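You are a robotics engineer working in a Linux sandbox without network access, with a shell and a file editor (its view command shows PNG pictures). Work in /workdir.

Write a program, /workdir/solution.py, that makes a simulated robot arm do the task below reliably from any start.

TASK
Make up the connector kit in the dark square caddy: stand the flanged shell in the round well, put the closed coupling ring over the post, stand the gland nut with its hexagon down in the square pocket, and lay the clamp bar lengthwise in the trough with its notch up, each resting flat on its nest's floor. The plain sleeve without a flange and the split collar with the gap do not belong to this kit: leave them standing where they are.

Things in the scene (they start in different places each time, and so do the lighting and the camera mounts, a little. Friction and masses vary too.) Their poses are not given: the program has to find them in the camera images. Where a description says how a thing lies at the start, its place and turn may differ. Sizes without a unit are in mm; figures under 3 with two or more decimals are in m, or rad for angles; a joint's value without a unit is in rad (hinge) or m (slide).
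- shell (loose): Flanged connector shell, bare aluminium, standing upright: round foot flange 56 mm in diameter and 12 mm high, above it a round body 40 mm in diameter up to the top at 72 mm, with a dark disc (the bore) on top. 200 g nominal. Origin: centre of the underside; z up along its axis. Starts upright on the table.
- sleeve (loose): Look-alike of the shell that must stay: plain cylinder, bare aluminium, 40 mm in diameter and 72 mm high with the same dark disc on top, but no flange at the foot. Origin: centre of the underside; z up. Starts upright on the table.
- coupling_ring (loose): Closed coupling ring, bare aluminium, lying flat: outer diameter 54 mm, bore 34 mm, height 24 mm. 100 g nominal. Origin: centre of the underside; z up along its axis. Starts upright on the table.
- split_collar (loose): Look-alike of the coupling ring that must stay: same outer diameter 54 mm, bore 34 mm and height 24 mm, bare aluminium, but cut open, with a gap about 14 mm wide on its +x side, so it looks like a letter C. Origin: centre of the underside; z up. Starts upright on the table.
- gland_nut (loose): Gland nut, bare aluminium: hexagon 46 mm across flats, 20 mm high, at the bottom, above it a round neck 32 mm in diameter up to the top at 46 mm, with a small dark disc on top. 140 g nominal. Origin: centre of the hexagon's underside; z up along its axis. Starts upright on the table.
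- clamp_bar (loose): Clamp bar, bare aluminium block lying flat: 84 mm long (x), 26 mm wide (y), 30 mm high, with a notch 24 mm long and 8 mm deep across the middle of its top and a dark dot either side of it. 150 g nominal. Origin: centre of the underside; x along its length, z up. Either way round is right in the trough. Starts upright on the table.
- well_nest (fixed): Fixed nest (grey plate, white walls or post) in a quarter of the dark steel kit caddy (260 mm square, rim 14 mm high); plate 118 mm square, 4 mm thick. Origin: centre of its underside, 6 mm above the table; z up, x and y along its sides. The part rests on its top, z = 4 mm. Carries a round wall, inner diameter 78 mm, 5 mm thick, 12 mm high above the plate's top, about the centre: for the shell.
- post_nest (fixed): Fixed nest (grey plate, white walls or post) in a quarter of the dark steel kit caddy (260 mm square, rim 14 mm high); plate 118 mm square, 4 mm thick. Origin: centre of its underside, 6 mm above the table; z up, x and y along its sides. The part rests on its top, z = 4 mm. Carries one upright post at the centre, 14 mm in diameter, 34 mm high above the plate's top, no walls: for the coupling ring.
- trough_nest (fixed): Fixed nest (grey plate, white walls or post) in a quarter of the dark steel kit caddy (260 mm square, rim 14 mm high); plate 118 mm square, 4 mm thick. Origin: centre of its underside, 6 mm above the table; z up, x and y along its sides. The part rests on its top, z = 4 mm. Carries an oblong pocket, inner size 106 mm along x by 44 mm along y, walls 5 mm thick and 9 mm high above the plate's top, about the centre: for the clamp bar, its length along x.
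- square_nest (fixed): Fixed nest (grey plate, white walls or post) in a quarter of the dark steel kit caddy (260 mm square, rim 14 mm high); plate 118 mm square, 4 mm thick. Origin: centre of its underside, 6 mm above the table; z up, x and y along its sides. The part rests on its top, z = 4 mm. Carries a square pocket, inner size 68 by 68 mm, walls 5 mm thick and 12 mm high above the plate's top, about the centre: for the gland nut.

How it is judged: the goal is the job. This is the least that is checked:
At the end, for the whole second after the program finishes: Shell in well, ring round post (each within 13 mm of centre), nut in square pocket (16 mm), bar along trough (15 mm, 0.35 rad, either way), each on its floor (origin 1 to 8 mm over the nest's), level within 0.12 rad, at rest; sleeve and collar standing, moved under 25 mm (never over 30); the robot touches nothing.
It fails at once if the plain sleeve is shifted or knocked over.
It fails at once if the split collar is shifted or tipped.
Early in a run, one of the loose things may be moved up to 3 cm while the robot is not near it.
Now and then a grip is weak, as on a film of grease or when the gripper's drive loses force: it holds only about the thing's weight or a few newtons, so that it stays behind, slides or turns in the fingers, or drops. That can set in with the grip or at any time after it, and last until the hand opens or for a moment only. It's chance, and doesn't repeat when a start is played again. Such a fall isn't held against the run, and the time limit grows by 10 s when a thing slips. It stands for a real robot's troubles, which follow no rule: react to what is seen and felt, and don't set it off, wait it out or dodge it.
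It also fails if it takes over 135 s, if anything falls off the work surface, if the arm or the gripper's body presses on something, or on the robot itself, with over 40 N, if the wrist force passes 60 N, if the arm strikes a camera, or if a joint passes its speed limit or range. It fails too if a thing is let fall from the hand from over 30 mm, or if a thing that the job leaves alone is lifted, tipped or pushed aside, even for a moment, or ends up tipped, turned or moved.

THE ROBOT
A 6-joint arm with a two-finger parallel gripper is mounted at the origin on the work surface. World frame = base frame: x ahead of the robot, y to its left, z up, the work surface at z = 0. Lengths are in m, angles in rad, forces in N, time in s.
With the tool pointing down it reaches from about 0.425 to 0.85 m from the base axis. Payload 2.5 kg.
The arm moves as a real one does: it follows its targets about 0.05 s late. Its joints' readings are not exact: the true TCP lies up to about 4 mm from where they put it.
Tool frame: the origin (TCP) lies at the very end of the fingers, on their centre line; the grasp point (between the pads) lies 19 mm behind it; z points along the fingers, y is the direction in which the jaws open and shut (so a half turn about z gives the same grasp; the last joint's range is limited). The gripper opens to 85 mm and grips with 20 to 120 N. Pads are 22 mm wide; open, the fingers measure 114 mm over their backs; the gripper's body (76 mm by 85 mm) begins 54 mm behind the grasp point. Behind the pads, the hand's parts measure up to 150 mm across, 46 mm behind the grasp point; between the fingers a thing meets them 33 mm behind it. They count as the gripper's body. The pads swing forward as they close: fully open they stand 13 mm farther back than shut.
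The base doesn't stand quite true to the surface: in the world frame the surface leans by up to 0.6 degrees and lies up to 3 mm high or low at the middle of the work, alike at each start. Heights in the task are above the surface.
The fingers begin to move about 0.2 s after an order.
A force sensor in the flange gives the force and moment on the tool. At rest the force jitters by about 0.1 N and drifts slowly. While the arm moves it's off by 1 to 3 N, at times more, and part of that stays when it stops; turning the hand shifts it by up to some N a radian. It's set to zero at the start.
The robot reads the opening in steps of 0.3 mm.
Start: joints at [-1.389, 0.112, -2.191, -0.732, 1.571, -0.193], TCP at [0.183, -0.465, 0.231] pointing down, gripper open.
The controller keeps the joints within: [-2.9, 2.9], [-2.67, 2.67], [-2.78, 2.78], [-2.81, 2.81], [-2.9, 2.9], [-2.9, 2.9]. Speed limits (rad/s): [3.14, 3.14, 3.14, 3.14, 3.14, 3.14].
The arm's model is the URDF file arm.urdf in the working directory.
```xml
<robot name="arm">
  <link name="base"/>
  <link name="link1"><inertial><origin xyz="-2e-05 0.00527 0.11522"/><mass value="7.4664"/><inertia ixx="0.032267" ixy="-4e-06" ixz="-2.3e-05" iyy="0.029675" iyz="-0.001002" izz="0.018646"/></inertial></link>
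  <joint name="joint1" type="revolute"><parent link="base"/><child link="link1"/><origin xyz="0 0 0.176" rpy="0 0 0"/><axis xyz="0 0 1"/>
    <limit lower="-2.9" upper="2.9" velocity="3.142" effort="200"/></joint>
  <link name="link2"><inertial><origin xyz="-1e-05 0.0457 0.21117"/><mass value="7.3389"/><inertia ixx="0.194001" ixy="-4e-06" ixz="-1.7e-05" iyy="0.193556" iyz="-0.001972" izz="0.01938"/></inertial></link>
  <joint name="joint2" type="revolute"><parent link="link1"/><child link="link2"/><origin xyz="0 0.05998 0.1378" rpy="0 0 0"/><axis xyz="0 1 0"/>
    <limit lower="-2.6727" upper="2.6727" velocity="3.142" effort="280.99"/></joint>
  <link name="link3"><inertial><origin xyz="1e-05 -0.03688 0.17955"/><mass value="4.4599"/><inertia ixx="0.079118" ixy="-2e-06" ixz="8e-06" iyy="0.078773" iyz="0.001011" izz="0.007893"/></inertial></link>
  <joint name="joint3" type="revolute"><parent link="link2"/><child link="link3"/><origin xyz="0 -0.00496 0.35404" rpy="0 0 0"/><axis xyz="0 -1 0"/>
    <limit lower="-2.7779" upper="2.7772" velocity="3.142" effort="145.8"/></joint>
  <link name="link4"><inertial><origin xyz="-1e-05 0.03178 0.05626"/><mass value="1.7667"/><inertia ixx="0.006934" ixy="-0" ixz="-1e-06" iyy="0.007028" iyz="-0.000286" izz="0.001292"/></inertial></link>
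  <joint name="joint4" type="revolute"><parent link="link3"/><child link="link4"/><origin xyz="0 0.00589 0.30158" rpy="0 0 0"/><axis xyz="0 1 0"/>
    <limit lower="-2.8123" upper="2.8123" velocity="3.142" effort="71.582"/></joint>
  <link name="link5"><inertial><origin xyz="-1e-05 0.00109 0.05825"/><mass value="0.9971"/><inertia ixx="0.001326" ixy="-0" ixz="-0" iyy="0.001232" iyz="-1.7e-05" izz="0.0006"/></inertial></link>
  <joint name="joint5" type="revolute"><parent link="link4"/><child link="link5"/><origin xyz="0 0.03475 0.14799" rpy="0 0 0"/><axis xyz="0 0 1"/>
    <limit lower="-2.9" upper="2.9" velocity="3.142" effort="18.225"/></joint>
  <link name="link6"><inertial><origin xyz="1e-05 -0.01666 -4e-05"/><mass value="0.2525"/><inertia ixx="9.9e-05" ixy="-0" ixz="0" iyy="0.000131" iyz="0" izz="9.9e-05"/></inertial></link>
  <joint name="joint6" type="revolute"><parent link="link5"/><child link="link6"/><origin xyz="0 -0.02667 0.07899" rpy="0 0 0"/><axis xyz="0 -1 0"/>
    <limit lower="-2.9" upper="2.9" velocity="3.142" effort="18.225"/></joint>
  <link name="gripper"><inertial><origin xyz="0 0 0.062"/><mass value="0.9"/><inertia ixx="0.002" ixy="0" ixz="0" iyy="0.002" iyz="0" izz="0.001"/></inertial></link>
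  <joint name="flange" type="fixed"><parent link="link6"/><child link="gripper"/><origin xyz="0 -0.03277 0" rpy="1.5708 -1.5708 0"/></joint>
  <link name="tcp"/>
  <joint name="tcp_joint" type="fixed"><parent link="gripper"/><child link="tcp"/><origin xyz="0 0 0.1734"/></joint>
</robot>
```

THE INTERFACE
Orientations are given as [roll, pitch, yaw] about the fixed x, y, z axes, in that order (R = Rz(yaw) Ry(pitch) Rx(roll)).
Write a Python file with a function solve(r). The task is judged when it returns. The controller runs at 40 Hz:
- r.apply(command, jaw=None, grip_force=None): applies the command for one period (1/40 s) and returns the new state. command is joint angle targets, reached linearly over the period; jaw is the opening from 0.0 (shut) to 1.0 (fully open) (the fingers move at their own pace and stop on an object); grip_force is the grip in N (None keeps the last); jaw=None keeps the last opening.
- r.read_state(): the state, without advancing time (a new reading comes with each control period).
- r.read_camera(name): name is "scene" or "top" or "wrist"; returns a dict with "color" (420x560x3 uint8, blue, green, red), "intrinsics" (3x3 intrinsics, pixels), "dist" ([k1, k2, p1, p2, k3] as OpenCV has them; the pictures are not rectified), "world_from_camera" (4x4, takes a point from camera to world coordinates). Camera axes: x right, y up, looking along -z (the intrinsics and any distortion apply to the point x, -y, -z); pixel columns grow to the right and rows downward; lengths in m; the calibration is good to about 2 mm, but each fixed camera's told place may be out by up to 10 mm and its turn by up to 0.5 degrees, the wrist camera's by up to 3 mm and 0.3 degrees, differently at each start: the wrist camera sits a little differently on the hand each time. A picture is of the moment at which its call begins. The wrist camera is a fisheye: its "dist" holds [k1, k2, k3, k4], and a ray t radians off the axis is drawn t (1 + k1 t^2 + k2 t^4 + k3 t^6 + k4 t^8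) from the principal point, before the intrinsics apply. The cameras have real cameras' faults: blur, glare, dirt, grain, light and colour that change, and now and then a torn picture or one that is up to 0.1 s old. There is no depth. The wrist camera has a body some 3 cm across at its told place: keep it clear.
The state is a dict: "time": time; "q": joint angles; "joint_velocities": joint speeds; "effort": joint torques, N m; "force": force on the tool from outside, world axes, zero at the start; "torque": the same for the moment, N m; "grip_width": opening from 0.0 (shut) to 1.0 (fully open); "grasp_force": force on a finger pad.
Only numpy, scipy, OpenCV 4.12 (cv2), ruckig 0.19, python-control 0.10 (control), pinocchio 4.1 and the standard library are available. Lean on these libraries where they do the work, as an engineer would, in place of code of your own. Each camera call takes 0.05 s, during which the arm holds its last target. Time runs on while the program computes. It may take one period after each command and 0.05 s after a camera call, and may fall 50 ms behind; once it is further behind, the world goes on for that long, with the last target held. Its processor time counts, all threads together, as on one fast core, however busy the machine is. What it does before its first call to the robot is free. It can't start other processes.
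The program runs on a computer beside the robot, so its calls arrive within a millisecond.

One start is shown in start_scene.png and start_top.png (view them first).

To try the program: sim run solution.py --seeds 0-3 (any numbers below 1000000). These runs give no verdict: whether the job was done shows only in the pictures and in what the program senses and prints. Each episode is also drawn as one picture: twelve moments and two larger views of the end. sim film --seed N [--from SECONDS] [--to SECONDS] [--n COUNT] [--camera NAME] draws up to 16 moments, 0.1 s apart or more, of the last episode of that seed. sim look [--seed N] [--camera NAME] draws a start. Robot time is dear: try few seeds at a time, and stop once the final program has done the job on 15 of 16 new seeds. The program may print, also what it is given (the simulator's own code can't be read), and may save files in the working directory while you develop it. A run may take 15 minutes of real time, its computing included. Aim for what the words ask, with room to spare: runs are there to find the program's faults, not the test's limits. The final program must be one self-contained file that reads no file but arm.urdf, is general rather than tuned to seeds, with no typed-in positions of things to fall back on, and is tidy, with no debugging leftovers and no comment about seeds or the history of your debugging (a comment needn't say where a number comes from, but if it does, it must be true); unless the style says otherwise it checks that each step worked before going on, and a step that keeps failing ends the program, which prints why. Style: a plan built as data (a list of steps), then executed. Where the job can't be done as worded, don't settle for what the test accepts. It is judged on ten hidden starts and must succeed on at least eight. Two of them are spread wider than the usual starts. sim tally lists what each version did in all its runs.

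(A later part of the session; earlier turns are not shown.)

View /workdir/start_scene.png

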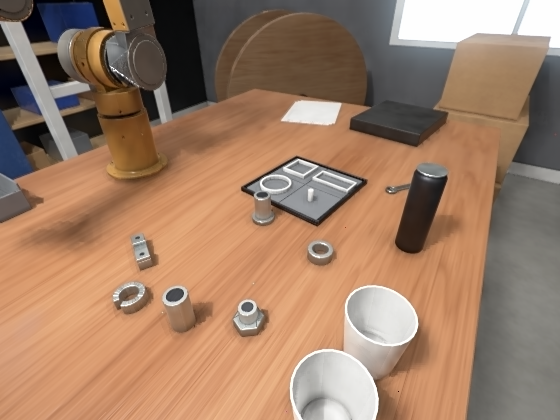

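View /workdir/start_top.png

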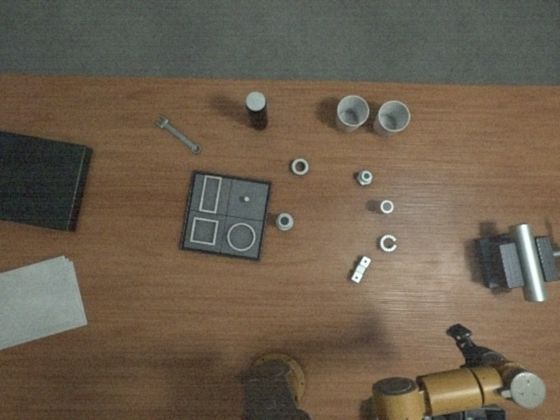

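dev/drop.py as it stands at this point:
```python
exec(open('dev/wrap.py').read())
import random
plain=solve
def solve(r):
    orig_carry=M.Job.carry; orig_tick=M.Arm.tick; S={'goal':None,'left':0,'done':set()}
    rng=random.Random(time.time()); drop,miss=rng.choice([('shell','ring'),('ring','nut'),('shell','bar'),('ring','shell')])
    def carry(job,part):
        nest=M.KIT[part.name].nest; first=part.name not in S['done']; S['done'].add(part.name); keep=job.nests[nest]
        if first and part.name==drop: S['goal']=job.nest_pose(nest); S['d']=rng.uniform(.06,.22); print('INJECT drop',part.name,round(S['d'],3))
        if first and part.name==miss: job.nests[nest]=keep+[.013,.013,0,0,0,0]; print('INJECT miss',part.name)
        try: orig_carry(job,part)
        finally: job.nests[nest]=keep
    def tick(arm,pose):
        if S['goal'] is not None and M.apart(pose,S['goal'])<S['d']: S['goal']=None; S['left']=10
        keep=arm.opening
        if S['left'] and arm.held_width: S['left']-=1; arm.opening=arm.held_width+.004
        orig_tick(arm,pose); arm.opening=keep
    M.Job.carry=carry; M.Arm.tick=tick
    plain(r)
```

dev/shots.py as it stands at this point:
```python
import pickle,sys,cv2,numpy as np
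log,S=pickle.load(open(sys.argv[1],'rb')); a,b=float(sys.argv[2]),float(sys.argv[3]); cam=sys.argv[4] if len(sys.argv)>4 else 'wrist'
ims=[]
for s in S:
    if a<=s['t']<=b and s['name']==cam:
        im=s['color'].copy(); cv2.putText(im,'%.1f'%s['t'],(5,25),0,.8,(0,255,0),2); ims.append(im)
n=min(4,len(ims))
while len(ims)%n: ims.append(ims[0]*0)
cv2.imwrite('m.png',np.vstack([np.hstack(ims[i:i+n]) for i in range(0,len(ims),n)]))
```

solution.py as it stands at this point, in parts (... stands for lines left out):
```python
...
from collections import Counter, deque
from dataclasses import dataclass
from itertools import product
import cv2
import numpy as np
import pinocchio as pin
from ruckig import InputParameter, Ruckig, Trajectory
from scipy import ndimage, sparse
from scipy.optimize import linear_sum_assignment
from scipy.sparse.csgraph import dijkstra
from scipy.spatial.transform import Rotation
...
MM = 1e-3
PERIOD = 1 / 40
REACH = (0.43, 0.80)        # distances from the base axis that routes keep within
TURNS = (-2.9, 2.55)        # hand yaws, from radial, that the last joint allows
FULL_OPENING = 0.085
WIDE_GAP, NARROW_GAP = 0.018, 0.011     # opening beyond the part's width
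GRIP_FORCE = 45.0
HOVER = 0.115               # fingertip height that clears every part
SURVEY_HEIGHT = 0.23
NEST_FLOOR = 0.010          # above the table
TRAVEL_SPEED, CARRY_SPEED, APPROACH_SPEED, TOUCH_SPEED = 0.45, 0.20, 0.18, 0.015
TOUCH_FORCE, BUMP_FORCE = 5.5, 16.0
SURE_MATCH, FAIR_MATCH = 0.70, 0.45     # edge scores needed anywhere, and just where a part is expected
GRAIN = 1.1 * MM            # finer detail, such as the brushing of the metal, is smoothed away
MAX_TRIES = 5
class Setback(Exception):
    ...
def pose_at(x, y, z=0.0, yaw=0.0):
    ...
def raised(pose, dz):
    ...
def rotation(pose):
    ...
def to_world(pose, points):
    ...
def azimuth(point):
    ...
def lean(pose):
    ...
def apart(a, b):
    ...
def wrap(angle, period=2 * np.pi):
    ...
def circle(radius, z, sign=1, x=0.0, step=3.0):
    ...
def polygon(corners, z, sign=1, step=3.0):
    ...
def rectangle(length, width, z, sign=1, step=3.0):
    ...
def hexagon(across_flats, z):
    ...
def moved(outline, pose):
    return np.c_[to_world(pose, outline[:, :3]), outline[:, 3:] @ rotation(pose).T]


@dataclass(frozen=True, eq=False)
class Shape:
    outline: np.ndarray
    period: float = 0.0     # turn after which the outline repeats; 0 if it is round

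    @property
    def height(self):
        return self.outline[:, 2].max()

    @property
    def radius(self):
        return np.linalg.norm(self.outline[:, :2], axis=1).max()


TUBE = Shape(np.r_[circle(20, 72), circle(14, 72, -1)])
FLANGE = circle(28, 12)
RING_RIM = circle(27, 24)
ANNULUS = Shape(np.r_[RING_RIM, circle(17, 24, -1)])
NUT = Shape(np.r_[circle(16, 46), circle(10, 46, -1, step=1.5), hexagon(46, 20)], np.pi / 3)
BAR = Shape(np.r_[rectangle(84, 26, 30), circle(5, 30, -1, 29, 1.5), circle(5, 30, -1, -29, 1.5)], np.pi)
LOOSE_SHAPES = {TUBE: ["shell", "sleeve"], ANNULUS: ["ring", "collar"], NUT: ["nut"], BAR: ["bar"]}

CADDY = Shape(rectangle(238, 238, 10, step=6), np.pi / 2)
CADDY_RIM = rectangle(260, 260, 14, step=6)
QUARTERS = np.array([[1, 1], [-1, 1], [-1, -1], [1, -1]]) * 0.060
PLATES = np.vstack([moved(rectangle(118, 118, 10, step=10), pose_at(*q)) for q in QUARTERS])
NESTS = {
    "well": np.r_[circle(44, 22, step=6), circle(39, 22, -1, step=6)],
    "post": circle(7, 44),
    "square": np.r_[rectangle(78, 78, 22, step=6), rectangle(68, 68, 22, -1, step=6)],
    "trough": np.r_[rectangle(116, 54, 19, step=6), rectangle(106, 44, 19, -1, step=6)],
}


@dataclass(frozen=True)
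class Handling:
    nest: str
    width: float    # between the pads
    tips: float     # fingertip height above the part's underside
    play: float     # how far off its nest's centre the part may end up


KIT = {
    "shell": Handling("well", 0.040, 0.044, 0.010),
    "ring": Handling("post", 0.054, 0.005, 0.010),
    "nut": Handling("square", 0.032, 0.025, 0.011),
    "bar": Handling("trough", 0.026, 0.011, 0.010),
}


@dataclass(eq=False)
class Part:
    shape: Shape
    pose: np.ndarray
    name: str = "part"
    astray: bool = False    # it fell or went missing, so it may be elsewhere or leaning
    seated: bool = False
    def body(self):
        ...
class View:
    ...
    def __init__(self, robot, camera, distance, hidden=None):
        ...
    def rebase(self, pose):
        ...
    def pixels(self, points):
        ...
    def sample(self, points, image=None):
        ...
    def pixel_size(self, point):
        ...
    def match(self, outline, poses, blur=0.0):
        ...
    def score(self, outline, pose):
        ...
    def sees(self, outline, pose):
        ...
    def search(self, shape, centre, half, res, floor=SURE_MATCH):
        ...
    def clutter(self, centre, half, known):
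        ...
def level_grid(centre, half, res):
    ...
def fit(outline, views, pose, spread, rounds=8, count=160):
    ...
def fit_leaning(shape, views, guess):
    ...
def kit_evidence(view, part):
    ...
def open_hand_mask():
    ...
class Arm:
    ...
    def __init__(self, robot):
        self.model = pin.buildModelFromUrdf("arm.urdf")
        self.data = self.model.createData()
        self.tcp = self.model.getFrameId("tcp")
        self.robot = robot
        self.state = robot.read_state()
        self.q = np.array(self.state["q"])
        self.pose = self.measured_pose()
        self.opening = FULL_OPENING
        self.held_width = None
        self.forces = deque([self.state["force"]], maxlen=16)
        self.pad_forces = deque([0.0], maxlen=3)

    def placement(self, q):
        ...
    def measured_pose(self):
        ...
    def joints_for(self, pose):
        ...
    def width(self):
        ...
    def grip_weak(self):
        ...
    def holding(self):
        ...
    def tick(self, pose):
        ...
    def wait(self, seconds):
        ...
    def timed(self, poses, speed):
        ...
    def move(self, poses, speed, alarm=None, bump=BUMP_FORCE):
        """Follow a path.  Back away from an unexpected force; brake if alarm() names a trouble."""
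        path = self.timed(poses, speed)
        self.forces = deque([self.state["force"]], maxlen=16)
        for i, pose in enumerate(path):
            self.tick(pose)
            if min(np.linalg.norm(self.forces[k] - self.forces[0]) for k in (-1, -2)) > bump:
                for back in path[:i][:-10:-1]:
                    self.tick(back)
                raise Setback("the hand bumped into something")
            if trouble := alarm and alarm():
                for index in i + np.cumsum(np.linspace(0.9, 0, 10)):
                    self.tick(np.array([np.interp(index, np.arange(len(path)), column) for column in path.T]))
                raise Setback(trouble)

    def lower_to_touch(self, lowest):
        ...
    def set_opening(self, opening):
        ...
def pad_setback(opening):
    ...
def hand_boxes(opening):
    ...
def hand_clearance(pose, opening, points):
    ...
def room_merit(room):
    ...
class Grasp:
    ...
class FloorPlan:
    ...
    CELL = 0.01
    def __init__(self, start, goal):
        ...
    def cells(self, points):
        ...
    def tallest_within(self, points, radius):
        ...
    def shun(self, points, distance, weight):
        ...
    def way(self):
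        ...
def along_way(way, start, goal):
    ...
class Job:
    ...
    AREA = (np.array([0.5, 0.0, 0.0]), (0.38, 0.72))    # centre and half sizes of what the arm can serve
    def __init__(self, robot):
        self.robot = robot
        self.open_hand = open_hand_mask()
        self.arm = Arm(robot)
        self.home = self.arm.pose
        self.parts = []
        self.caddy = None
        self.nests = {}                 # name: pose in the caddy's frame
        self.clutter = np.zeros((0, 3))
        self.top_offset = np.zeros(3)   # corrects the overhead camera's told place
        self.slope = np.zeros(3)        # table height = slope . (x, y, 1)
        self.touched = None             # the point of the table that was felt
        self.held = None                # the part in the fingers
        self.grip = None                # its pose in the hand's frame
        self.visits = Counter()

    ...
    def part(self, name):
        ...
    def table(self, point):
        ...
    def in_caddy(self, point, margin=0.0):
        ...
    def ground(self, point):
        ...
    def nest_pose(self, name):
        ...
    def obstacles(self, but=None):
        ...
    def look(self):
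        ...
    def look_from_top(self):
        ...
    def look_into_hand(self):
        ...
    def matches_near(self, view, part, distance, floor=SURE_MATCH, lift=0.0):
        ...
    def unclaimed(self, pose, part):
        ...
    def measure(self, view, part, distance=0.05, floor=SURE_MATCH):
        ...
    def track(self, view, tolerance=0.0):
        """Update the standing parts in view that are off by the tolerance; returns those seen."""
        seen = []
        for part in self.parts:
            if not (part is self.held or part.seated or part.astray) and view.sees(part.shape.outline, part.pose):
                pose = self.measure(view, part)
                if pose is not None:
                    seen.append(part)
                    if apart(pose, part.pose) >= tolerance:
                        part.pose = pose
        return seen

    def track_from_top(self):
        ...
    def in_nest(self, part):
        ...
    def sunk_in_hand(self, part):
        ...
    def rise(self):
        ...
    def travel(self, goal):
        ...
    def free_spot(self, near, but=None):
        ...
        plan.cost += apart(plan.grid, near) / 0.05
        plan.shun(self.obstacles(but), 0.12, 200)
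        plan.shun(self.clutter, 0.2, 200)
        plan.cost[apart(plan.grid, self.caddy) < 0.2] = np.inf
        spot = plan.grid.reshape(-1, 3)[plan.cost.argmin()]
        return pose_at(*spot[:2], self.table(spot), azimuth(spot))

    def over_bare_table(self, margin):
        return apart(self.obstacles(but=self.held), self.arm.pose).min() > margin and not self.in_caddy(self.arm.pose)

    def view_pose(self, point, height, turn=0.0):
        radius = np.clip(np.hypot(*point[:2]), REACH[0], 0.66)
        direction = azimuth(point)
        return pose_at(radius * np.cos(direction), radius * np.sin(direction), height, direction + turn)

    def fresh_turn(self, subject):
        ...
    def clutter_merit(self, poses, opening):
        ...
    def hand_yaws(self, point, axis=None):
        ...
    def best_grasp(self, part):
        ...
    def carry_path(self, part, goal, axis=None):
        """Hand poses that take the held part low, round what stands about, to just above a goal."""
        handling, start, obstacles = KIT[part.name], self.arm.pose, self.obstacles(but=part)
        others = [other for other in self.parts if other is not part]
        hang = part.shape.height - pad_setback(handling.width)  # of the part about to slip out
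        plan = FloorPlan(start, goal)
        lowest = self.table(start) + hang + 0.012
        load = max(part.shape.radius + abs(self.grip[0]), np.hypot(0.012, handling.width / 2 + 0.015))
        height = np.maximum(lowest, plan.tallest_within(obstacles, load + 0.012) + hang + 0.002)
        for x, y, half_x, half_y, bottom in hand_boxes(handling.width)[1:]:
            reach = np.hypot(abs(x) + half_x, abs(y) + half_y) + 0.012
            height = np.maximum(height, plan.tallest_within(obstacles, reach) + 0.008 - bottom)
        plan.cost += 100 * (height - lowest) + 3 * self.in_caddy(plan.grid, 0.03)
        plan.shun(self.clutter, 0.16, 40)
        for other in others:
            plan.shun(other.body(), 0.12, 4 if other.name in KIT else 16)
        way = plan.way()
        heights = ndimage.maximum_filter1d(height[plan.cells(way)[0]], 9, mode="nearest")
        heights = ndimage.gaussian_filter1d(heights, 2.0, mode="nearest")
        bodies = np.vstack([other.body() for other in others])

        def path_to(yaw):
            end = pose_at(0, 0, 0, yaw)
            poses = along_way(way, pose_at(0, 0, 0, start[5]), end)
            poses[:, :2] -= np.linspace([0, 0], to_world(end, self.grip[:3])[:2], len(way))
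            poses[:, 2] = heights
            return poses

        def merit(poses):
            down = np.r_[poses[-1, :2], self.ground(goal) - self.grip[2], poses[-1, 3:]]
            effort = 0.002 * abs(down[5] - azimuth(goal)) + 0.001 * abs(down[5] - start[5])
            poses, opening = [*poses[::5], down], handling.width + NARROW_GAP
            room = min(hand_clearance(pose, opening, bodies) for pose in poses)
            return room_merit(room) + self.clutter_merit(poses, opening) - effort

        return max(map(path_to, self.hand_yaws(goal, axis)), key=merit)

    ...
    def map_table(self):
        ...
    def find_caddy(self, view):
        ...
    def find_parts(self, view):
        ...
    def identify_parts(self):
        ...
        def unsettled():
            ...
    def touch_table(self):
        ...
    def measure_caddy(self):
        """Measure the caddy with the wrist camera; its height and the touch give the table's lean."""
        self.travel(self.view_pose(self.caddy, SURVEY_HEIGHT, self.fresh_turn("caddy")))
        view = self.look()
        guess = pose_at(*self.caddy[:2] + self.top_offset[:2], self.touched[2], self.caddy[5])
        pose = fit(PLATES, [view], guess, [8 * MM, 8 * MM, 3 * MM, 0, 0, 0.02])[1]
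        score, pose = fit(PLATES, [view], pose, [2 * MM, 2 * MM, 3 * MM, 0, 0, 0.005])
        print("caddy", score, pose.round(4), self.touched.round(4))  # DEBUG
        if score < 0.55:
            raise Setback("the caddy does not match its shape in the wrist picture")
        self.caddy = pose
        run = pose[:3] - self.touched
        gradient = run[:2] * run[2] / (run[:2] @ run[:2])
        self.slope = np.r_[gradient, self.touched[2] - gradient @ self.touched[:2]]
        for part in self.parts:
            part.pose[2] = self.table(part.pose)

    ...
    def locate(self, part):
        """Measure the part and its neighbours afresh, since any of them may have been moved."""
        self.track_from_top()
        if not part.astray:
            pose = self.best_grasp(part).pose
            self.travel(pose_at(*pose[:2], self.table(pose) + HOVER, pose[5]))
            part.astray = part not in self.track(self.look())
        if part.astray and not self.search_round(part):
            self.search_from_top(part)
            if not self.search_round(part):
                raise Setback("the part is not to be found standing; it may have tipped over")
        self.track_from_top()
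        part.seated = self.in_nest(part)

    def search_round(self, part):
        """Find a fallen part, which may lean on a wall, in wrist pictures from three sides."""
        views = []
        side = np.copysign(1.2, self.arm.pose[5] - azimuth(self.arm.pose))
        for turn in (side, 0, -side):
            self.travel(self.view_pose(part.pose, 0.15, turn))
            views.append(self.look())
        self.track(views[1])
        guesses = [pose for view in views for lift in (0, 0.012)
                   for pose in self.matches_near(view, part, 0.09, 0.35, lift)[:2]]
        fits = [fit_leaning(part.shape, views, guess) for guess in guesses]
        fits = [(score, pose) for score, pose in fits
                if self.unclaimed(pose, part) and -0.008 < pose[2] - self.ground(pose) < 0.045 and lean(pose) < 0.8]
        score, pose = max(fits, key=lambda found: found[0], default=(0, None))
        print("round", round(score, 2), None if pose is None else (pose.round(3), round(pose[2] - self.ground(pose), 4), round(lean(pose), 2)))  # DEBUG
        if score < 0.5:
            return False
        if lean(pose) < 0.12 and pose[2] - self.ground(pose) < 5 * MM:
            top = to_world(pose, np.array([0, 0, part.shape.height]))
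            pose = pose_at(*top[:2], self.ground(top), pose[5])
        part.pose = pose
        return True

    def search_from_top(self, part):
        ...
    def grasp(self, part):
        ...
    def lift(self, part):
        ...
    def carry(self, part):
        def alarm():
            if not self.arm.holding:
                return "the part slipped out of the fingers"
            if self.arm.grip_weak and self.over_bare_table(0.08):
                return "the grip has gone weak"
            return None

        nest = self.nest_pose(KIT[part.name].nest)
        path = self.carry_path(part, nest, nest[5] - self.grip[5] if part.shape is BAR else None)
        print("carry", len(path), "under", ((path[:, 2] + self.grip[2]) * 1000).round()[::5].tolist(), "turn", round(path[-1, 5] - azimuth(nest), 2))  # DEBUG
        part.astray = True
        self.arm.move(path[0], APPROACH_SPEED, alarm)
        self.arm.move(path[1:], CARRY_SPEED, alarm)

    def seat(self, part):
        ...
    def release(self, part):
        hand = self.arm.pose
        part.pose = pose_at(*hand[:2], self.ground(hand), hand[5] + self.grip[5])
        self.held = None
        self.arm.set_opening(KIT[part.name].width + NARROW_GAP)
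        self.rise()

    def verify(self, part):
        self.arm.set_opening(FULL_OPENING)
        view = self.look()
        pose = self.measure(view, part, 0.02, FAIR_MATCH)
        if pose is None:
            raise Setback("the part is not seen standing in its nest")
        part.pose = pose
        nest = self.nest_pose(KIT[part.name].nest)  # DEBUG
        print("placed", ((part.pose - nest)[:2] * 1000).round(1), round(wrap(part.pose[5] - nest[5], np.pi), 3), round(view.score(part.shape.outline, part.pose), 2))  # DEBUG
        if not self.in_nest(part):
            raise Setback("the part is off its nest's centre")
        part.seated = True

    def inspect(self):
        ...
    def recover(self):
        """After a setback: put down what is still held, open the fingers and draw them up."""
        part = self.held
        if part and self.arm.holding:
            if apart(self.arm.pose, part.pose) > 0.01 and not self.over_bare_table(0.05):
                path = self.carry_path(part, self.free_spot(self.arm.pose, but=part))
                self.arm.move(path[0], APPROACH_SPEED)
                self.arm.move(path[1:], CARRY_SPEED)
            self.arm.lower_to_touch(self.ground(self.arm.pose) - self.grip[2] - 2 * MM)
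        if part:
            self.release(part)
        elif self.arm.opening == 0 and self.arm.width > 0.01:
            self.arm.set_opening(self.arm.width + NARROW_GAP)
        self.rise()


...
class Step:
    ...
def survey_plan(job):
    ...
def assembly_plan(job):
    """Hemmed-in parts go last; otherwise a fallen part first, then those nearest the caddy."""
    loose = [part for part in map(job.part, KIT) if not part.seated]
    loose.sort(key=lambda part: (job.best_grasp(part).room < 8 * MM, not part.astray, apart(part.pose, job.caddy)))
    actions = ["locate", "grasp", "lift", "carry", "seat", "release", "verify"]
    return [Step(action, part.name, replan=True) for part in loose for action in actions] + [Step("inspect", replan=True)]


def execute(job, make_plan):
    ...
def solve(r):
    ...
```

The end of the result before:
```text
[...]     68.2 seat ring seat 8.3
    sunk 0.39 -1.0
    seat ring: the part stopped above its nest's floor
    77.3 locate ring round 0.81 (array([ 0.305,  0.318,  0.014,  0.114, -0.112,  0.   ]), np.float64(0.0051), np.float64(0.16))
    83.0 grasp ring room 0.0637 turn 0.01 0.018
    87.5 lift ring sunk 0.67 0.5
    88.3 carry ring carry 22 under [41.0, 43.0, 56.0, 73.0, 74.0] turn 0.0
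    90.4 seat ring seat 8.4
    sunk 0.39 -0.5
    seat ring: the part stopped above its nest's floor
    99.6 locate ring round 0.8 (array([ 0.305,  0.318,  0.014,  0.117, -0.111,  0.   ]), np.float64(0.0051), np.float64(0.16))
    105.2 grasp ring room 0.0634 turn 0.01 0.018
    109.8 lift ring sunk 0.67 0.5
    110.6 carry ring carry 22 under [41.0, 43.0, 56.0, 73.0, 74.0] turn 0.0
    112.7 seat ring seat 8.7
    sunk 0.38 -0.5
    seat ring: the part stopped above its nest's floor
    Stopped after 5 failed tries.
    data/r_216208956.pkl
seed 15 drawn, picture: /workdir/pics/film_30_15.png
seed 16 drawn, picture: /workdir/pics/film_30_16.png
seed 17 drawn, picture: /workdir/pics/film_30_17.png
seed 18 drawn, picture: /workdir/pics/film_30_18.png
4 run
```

```bash
cd /workdir; cat > dev/edit5.py <<'E'
exec(open('dev/ed.py').read())
rep("    astray: bool = False    # it fell or went missing, so it may be elsewhere or leaning\n","    located: bool = True    # seen since it last left the hand\n    astray: bool = False    # it may be leaning on something, or not where it is thought to be\n")
rep('''        part.seated = self.in_nest(part)
''','''        part.located, part.seated = True, self.in_nest(part)
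''')
between("    def search_round","        self.track(views[1])",'''    def search_round(self, part):
        """Find a fallen part, which may lean on a wall, in wrist pictures from three places.

        The hand keeps its yaw, so that the camera's mounting error is the same in all three.
        """
        middle, views = self.view_pose(part.pose, 0.15), []
        for offset in ([0, -0.09, 0], [0.03, 0, 0], [0, 0.09, 0]):
            self.travel(np.r_[to_world(middle, np.array(offset)), middle[3:]])
            views.append(self.look())
''')
between("        if lean(pose) < 0.12 and","        part.pose = pose\n        return True",'''        top = to_world(pose, np.array([0, 0, part.shape.height]))
        if self.on_bare_table(top, 0.05, part) or lean(pose) < 0.12 and pose[2] - self.ground(pose) < 5 * MM:
            pose = pose_at(*top[:2], self.ground(top), pose[5])
''')
between("    def over_bare_table","    def view_pose",'''    def on_bare_table(self, point, margin, but):
        return apart(self.obstacles(but), point).min() > margin and not self.in_caddy(point)

''')
rep("self.over_bare_table(0.08)","self.on_bare_table(self.arm.pose, 0.08, part)")
rep("self.over_bare_table(0.05)","self.on_bare_table(self.arm.pose, 0.05, part)")
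rep("        part.astray = True\n","")
rep('''        self.held = None
        self.arm.set_opening(KIT''','''        part.astray = part.astray and self.in_caddy(hand, 0.05) or not self.on_bare_table(hand, 0.045, part)
        part.located, self.held = False, None
        self.arm.set_opening(KIT''')
rep("part.astray = part.astray and self.in_caddy(hand, 0.05) or not self","part.astray = not self")
rep('''        part.seated = True
''','''        part.located = part.seated = True
''')
rep('''    """Hemmed-in parts go last; otherwise a fallen part first, then those nearest the caddy."""''','''    """A part that was let go of comes first and hemmed-in ones last; else the nearest the caddy."""''')
rep("(job.best_grasp(part).room < 8 * MM, not part.astray, apart(part.pose, job.caddy))","(part.located, job.best_grasp(part).room < 8 * MM, apart(part.pose, job.caddy))")
rep("score < 0.55:\n            raise Setback(\"the caddy","score < 0.5:\n            raise Setback(\"the caddy")
rep('''                raise Setback("the hand bumped into something")''','''                self.bumps += 1
                raise Setback("the hand bumped into something")''')
rep('''        self.held_width = None
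        self.forces''','''        self.held_width = None
        self.bumps = 0
        self.forces''')
rep('''        heights = ndimage.gaussian_filter1d(heights, 2.0, mode="nearest")
''','''        heights = ndimage.gaussian_filter1d(heights, 2.0, mode="nearest")
        heights += 0.02 * self.arm.bumps    # a bump shows that something stands higher than mapped
''')
save()
E
python dev/edit5.py; sed -i "s/rng.choice(\[.*\])$/rng.choice([('nut','ring'),('ring','shell'),('ring','bar')])/" dev/drop.py; grep -n choice dev/drop.py; sim run dev/drop.py --seeds 16-18 | cut -c1-170 | grep -vE "^    (grip|in hand|inspect)"
```

```text
6:    rng=random.Random(time.time()); drop,miss=rng.choice([('nut','ring'),('ring','shell'),('ring','bar')])
seed 16: ran (102.68 s, 2.51 s of it while the program computed)
  peaks (forces smoothed over 0.04 s; joint_speed as a share of its limit): {'wrist_N': 10.24, 'joint_speed': 0.46}
  printed:
    0.0 map_table None 1.2 identify_parts None {'ring': 0.94, 'sleeve': -0.18, 'shell': 0.97, 'collar': -0.06, 'bar': 1.0, 'nut': 1.0} [0.009 0.01  0.   ]
    9.3 touch_table None 14.0 measure_caddy None caddy 0.8206208 [0.5928 0.2027 0.0073 0.     0.     1.4716] [ 0.4345 -0.3133  0.0024]
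    17.3 locate nut 19.1 grasp nut room 0.0278 turn 0.83 0.018
    21.4 lift nut sunk 0.75 0.0
    22.2 carry nut carry 31 under [41.0, 45.0, 49.0, 55.0, 73.0, 65.0, 53.0] turn 0.0
    24.8 seat nut seat 0.9
    27.4 release nut 28.6 verify nut placed [ 0.3 -0.5] -1.174 0.78
    29.4 locate ring 31.6 grasp ring room 0.0249 turn 0.0 0.018
    33.8 lift ring sunk 0.82 0.5
    34.5 carry ring INJECT drop ring 0.137
    carry 28 under [36.0, 36.0, 40.0, 49.0, 71.0, 72.0] turn 0.0
    carry ring: the part slipped out of the fingers
    38.1 locate ring round 0.85 (array([ 0.536,  0.057,  0.012,  0.317, -0.042,  0.   ]), np.float64(0.0058), np.float64(0.32))
    41.9 grasp ring room 0.0091 turn 1.34 0.018
    46.9 lift ring sunk 0.9 0.0
    47.7 carry ring carry 11 under [72.0, 72.0, 72.0] turn 0.0
    49.8 seat ring seat -1.8
    54.0 release ring 55.2 verify ring placed [3.1 0.5] -1.472 0.83
    56.0 locate bar 57.9 grasp bar room 0.0371 turn 0.86 0.018
    60.2 lift bar sunk 0.7 0.5
    61.0 carry bar INJECT miss bar
    carry 37 under [35.0, 35.0, 35.0, 35.0, 42.0, 46.0, 47.0, 47.0] turn -0.32
    63.8 seat bar seat 9.2
    sunk 0.57 1.0
    seat bar: the part stopped above its nest's floor
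    71.8 locate bar 73.0 grasp bar room 0.0743 turn 0.0 0.018
    75.3 lift bar sunk 0.66 0.0
    76.0 carry bar carry 19 under [38.0, 44.0, 47.0, 47.0] turn -0.29
    78.0 seat bar seat 0.5
    80.4 release bar 81.6 verify bar placed [-1.6 -0.8] 0.015 0.84
    82.5 locate shell 84.9 grasp shell room 1.0 turn 0.0 0.018
    87.0 lift shell sunk 0.55 -0.5
    87.8 carry shell carry 120 under [42.0, 42.0, 42.0, 42.0, 42.0, 42.0, 42.0, 42.0, 44.0, 51.0, 51.0, 51.0, 51.0, 50.0, 43.0, 42.0, 42.0, 46.0, 51.0, 46.0, 42.0, 51.0, 
    95.2 seat shell seat -0.1
    98.3 release shell 99.4 verify shell placed [1.1 0.2] 0.099 0.82
    100.2 inspect None inspect shell (array([1.1, 0.5]), np.float32(0.82))
    The kit is made up.
    data/r_216431804.pkl
seed 17: ran (97.33 s, 2.43 s of it while the program computed)
  peaks (forces smoothed over 0.04 s; joint_speed as a share of its limit): {'wrist_N': 13.08, 'joint_speed': 0.44}
  printed:
    0.0 map_table None 1.1 identify_parts None {'ring': 0.86, 'sleeve': -0.15, 'shell': 0.92, 'bar': 1.0, 'collar': -0.03, 'nut': 1.0} [ 0.016 -0.01   0.   ]
    4.2 touch_table None 8.6 measure_caddy None caddy 0.73834157 [ 0.4898  0.1538  0.0074 -0.      0.      1.4815] [ 0.3563 -0.2562  0.0026]
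    11.7 locate nut 13.4 grasp nut room 0.0095 turn 0.0 0.018
    15.7 lift nut sunk 0.64 0.0
    16.5 carry nut carry 30 under [44.0, 44.0, 44.0, 47.0, 52.0, 52.0] turn 0.0
    19.1 seat nut seat 0.2
    21.8 release nut 22.9 verify nut placed [0.2 0.5] -1.482 0.73
    23.8 locate shell 25.8 grasp shell room 0.0266 turn 0.5 0.018
    27.8 lift shell sunk 0.8 0.0
    28.6 carry shell INJECT miss shell
    carry 112 under [44.0, 44.0, 44.0, 44.0, 44.0, 44.0, 44.0, 44.0, 44.0, 44.0, 44.0, 44.0, 44.0, 44.0, 45.0, 50.0, 51.0, 45.0, 44.0, 46.0, 57.0, 59.0, 59.0] turn -0.33
    35.6 seat shell seat 12.1
    sunk 0.72 0.0
    seat shell: the part stopped above its nest's floor
    44.3 locate shell 45.5 grasp shell room 0.0847 turn 0.0 0.018
    47.6 lift shell sunk 0.75 0.0
    48.4 carry shell carry 19 under [50.0, 55.0, 59.0, 59.0] turn 0.0
    50.4 seat shell seat 0.9
    53.5 release shell 54.5 verify shell placed [-0.5  0.5] -1.482 0.74
    55.3 locate ring 57.5 grasp ring room 0.0854 turn 0.0 0.018
    59.7 lift ring sunk 0.9 0.5
    60.4 carry ring INJECT drop ring 0.132
    carry 32 under [36.0, 38.0, 44.0, 47.0, 53.0, 71.0, 72.0] turn 0.0
    carry ring: the part slipped out of the fingers
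    64.4 locate ring round 0.85 (array([ 0.514,  0.081,  0.022, -0.303,  0.242,  0.   ]), np.float64(0.0055), np.float64(0.39))
    68.2 grasp ring room 0.0065 turn -1.6 0.018
    73.3 lift ring sunk 0.74 0.0
    74.0 carry ring carry 11 under [64.0, 64.0, 64.0] turn 0.0
    76.4 seat ring seat 1.9
    79.9 release ring 81.1 verify ring placed [-0.6  1.2] -1.482 0.87
    81.8 locate bar 84.0 grasp bar room 0.1079 turn 0.51 0.018
    86.3 lift bar sunk 0.64 0.0
    87.1 carry bar carry 43 under [34.0, 34.0, 34.0, 34.0, 34.0, 37.0, 45.0, 47.0, 47.0] turn -0.23
    90.2 seat bar seat -0.6
    92.6 release bar 93.9 verify bar placed [ 1.  -1.2] 0.017 0.93
    94.8 inspect None inspect shell (array([1.6, 0.3]), np.float32(0.94))
    The kit is made up.
    data/r_216428539.pkl
seed 18: ran (97.07 s, 6.72 s of it while the program computed)
  peaks (forces smoothed over 0.04 s; joint_speed as a share of its limit): {'wrist_N': 15.38, 'joint_speed': 0.48}
  printed:
    0.0 map_table None 1.2 identify_parts None {'ring': 0.76, 'sleeve': -0.07, 'nut': 1.0, 'shell': 0.93, 'bar': 1.0, 'collar': 0.01} [ 0.002 -0.003  0.   ]
    9.2 touch_table None 13.9 measure_caddy None caddy 0.600768 [0.5482 0.2492 0.0084 0.     0.     1.3132] [ 0.5381 -0.2202  0.0031]
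    17.0 locate ring 19.2 grasp ring room 0.0336 turn 0.0 0.018
    21.4 lift ring sunk 0.65 0.5
    22.2 carry ring INJECT miss ring
    carry 33 under [41.0, 50.0, 51.0, 51.0, 56.0, 73.0, 73.0] turn 0.0
    24.9 seat ring seat 34.1
    sunk 0.54 0.0
    seat ring: the part stopped above its nest's floor
    32.7 locate ring 33.9 grasp ring room 0.0572 turn 0.0 0.018
    36.0 lift ring sunk 0.71 0.5
    36.8 carry ring carry 21 under [40.0, 43.0, 55.0, 73.0, 73.0] turn 0.0
    38.9 seat ring seat 0.8
    43.0 release ring 44.2 verify ring placed [-0.2  0.6] -1.313 0.71
    45.0 locate nut 47.4 grasp nut room 0.0851 turn -0.83 0.018
    49.7 lift nut sunk 0.51 0.0
    50.4 carry nut INJECT drop nut 0.093
    carry 31 under [37.0, 37.0, 37.0, 42.0, 52.0, 53.0, 53.0] turn -2.17
    carry nut: the part slipped out of the fingers
    54.5 locate nut round 0.39 (array([0.622, 0.141, 0.028, 0.46 , 0.284, 0.832]), np.float64(0.0107), np.float64(0.54))
    round 0.39 (array([0.622, 0.14 , 0.028, 0.453, 0.298, 0.818]), np.float64(0.0105), np.float64(0.54))
    locate nut: the part is not to be found standing; it may have tipped over
    65.8 locate nut round 0.39 (array([0.622, 0.141, 0.028, 0.464, 0.286, 0.833]), np.float64(0.0106), np.float64(0.54))
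    round 0.39 (array([0.622, 0.141, 0.028, 0.455, 0.295, 0.819]), np.float64(0.0105), np.float64(0.54))
    locate nut: the part is not to be found standing; it may have tipped over
    75.8 locate nut round 0.39 (array([0.622, 0.141, 0.028, 0.457, 0.294, 0.821]), np.float64(0.0106), np.float64(0.54))
    round 0.39 (array([0.622, 0.141, 0.028, 0.453, 0.296, 0.817]), np.float64(0.0105), np.float64(0.54))
    locate nut: the part is not to be found standing; it may have tipped over
    85.8 locate nut round 0.39 (array([0.622, 0.141, 0.028, 0.463, 0.288, 0.831]), np.float64(0.0106), np.float64(0.54))
    round 0.39 (array([0.622, 0.141, 0.028, 0.454, 0.292, 0.82 ]), np.float64(0.0104), np.float64(0.53))
    locate nut: the part is not to be found standing; it may have tipped over
    Stopped after 5 failed tries.
    data/r_216446246.pkl
seed 16 drawn, picture: /workdir/pics/film_33_16.png
seed 17 drawn, picture: /workdir/pics/film_33_17.png
seed 18 drawn, picture: /workdir/pics/film_33_18.png
3 run
```

```bash
cd /workdir; python dev/shots.py data/r_216446246.pkl 54 59; cp m.png m0.png;  python dev/shots.py data/r_216174185.pkl 35 41; python -c "
import cv2,numpy as np
cv2.imwrite('m.png',np.vstack([i[:420,:1680] for i in map(cv2.imread,['m0.png','m.png'])]))"
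```

View /workdir/m.png

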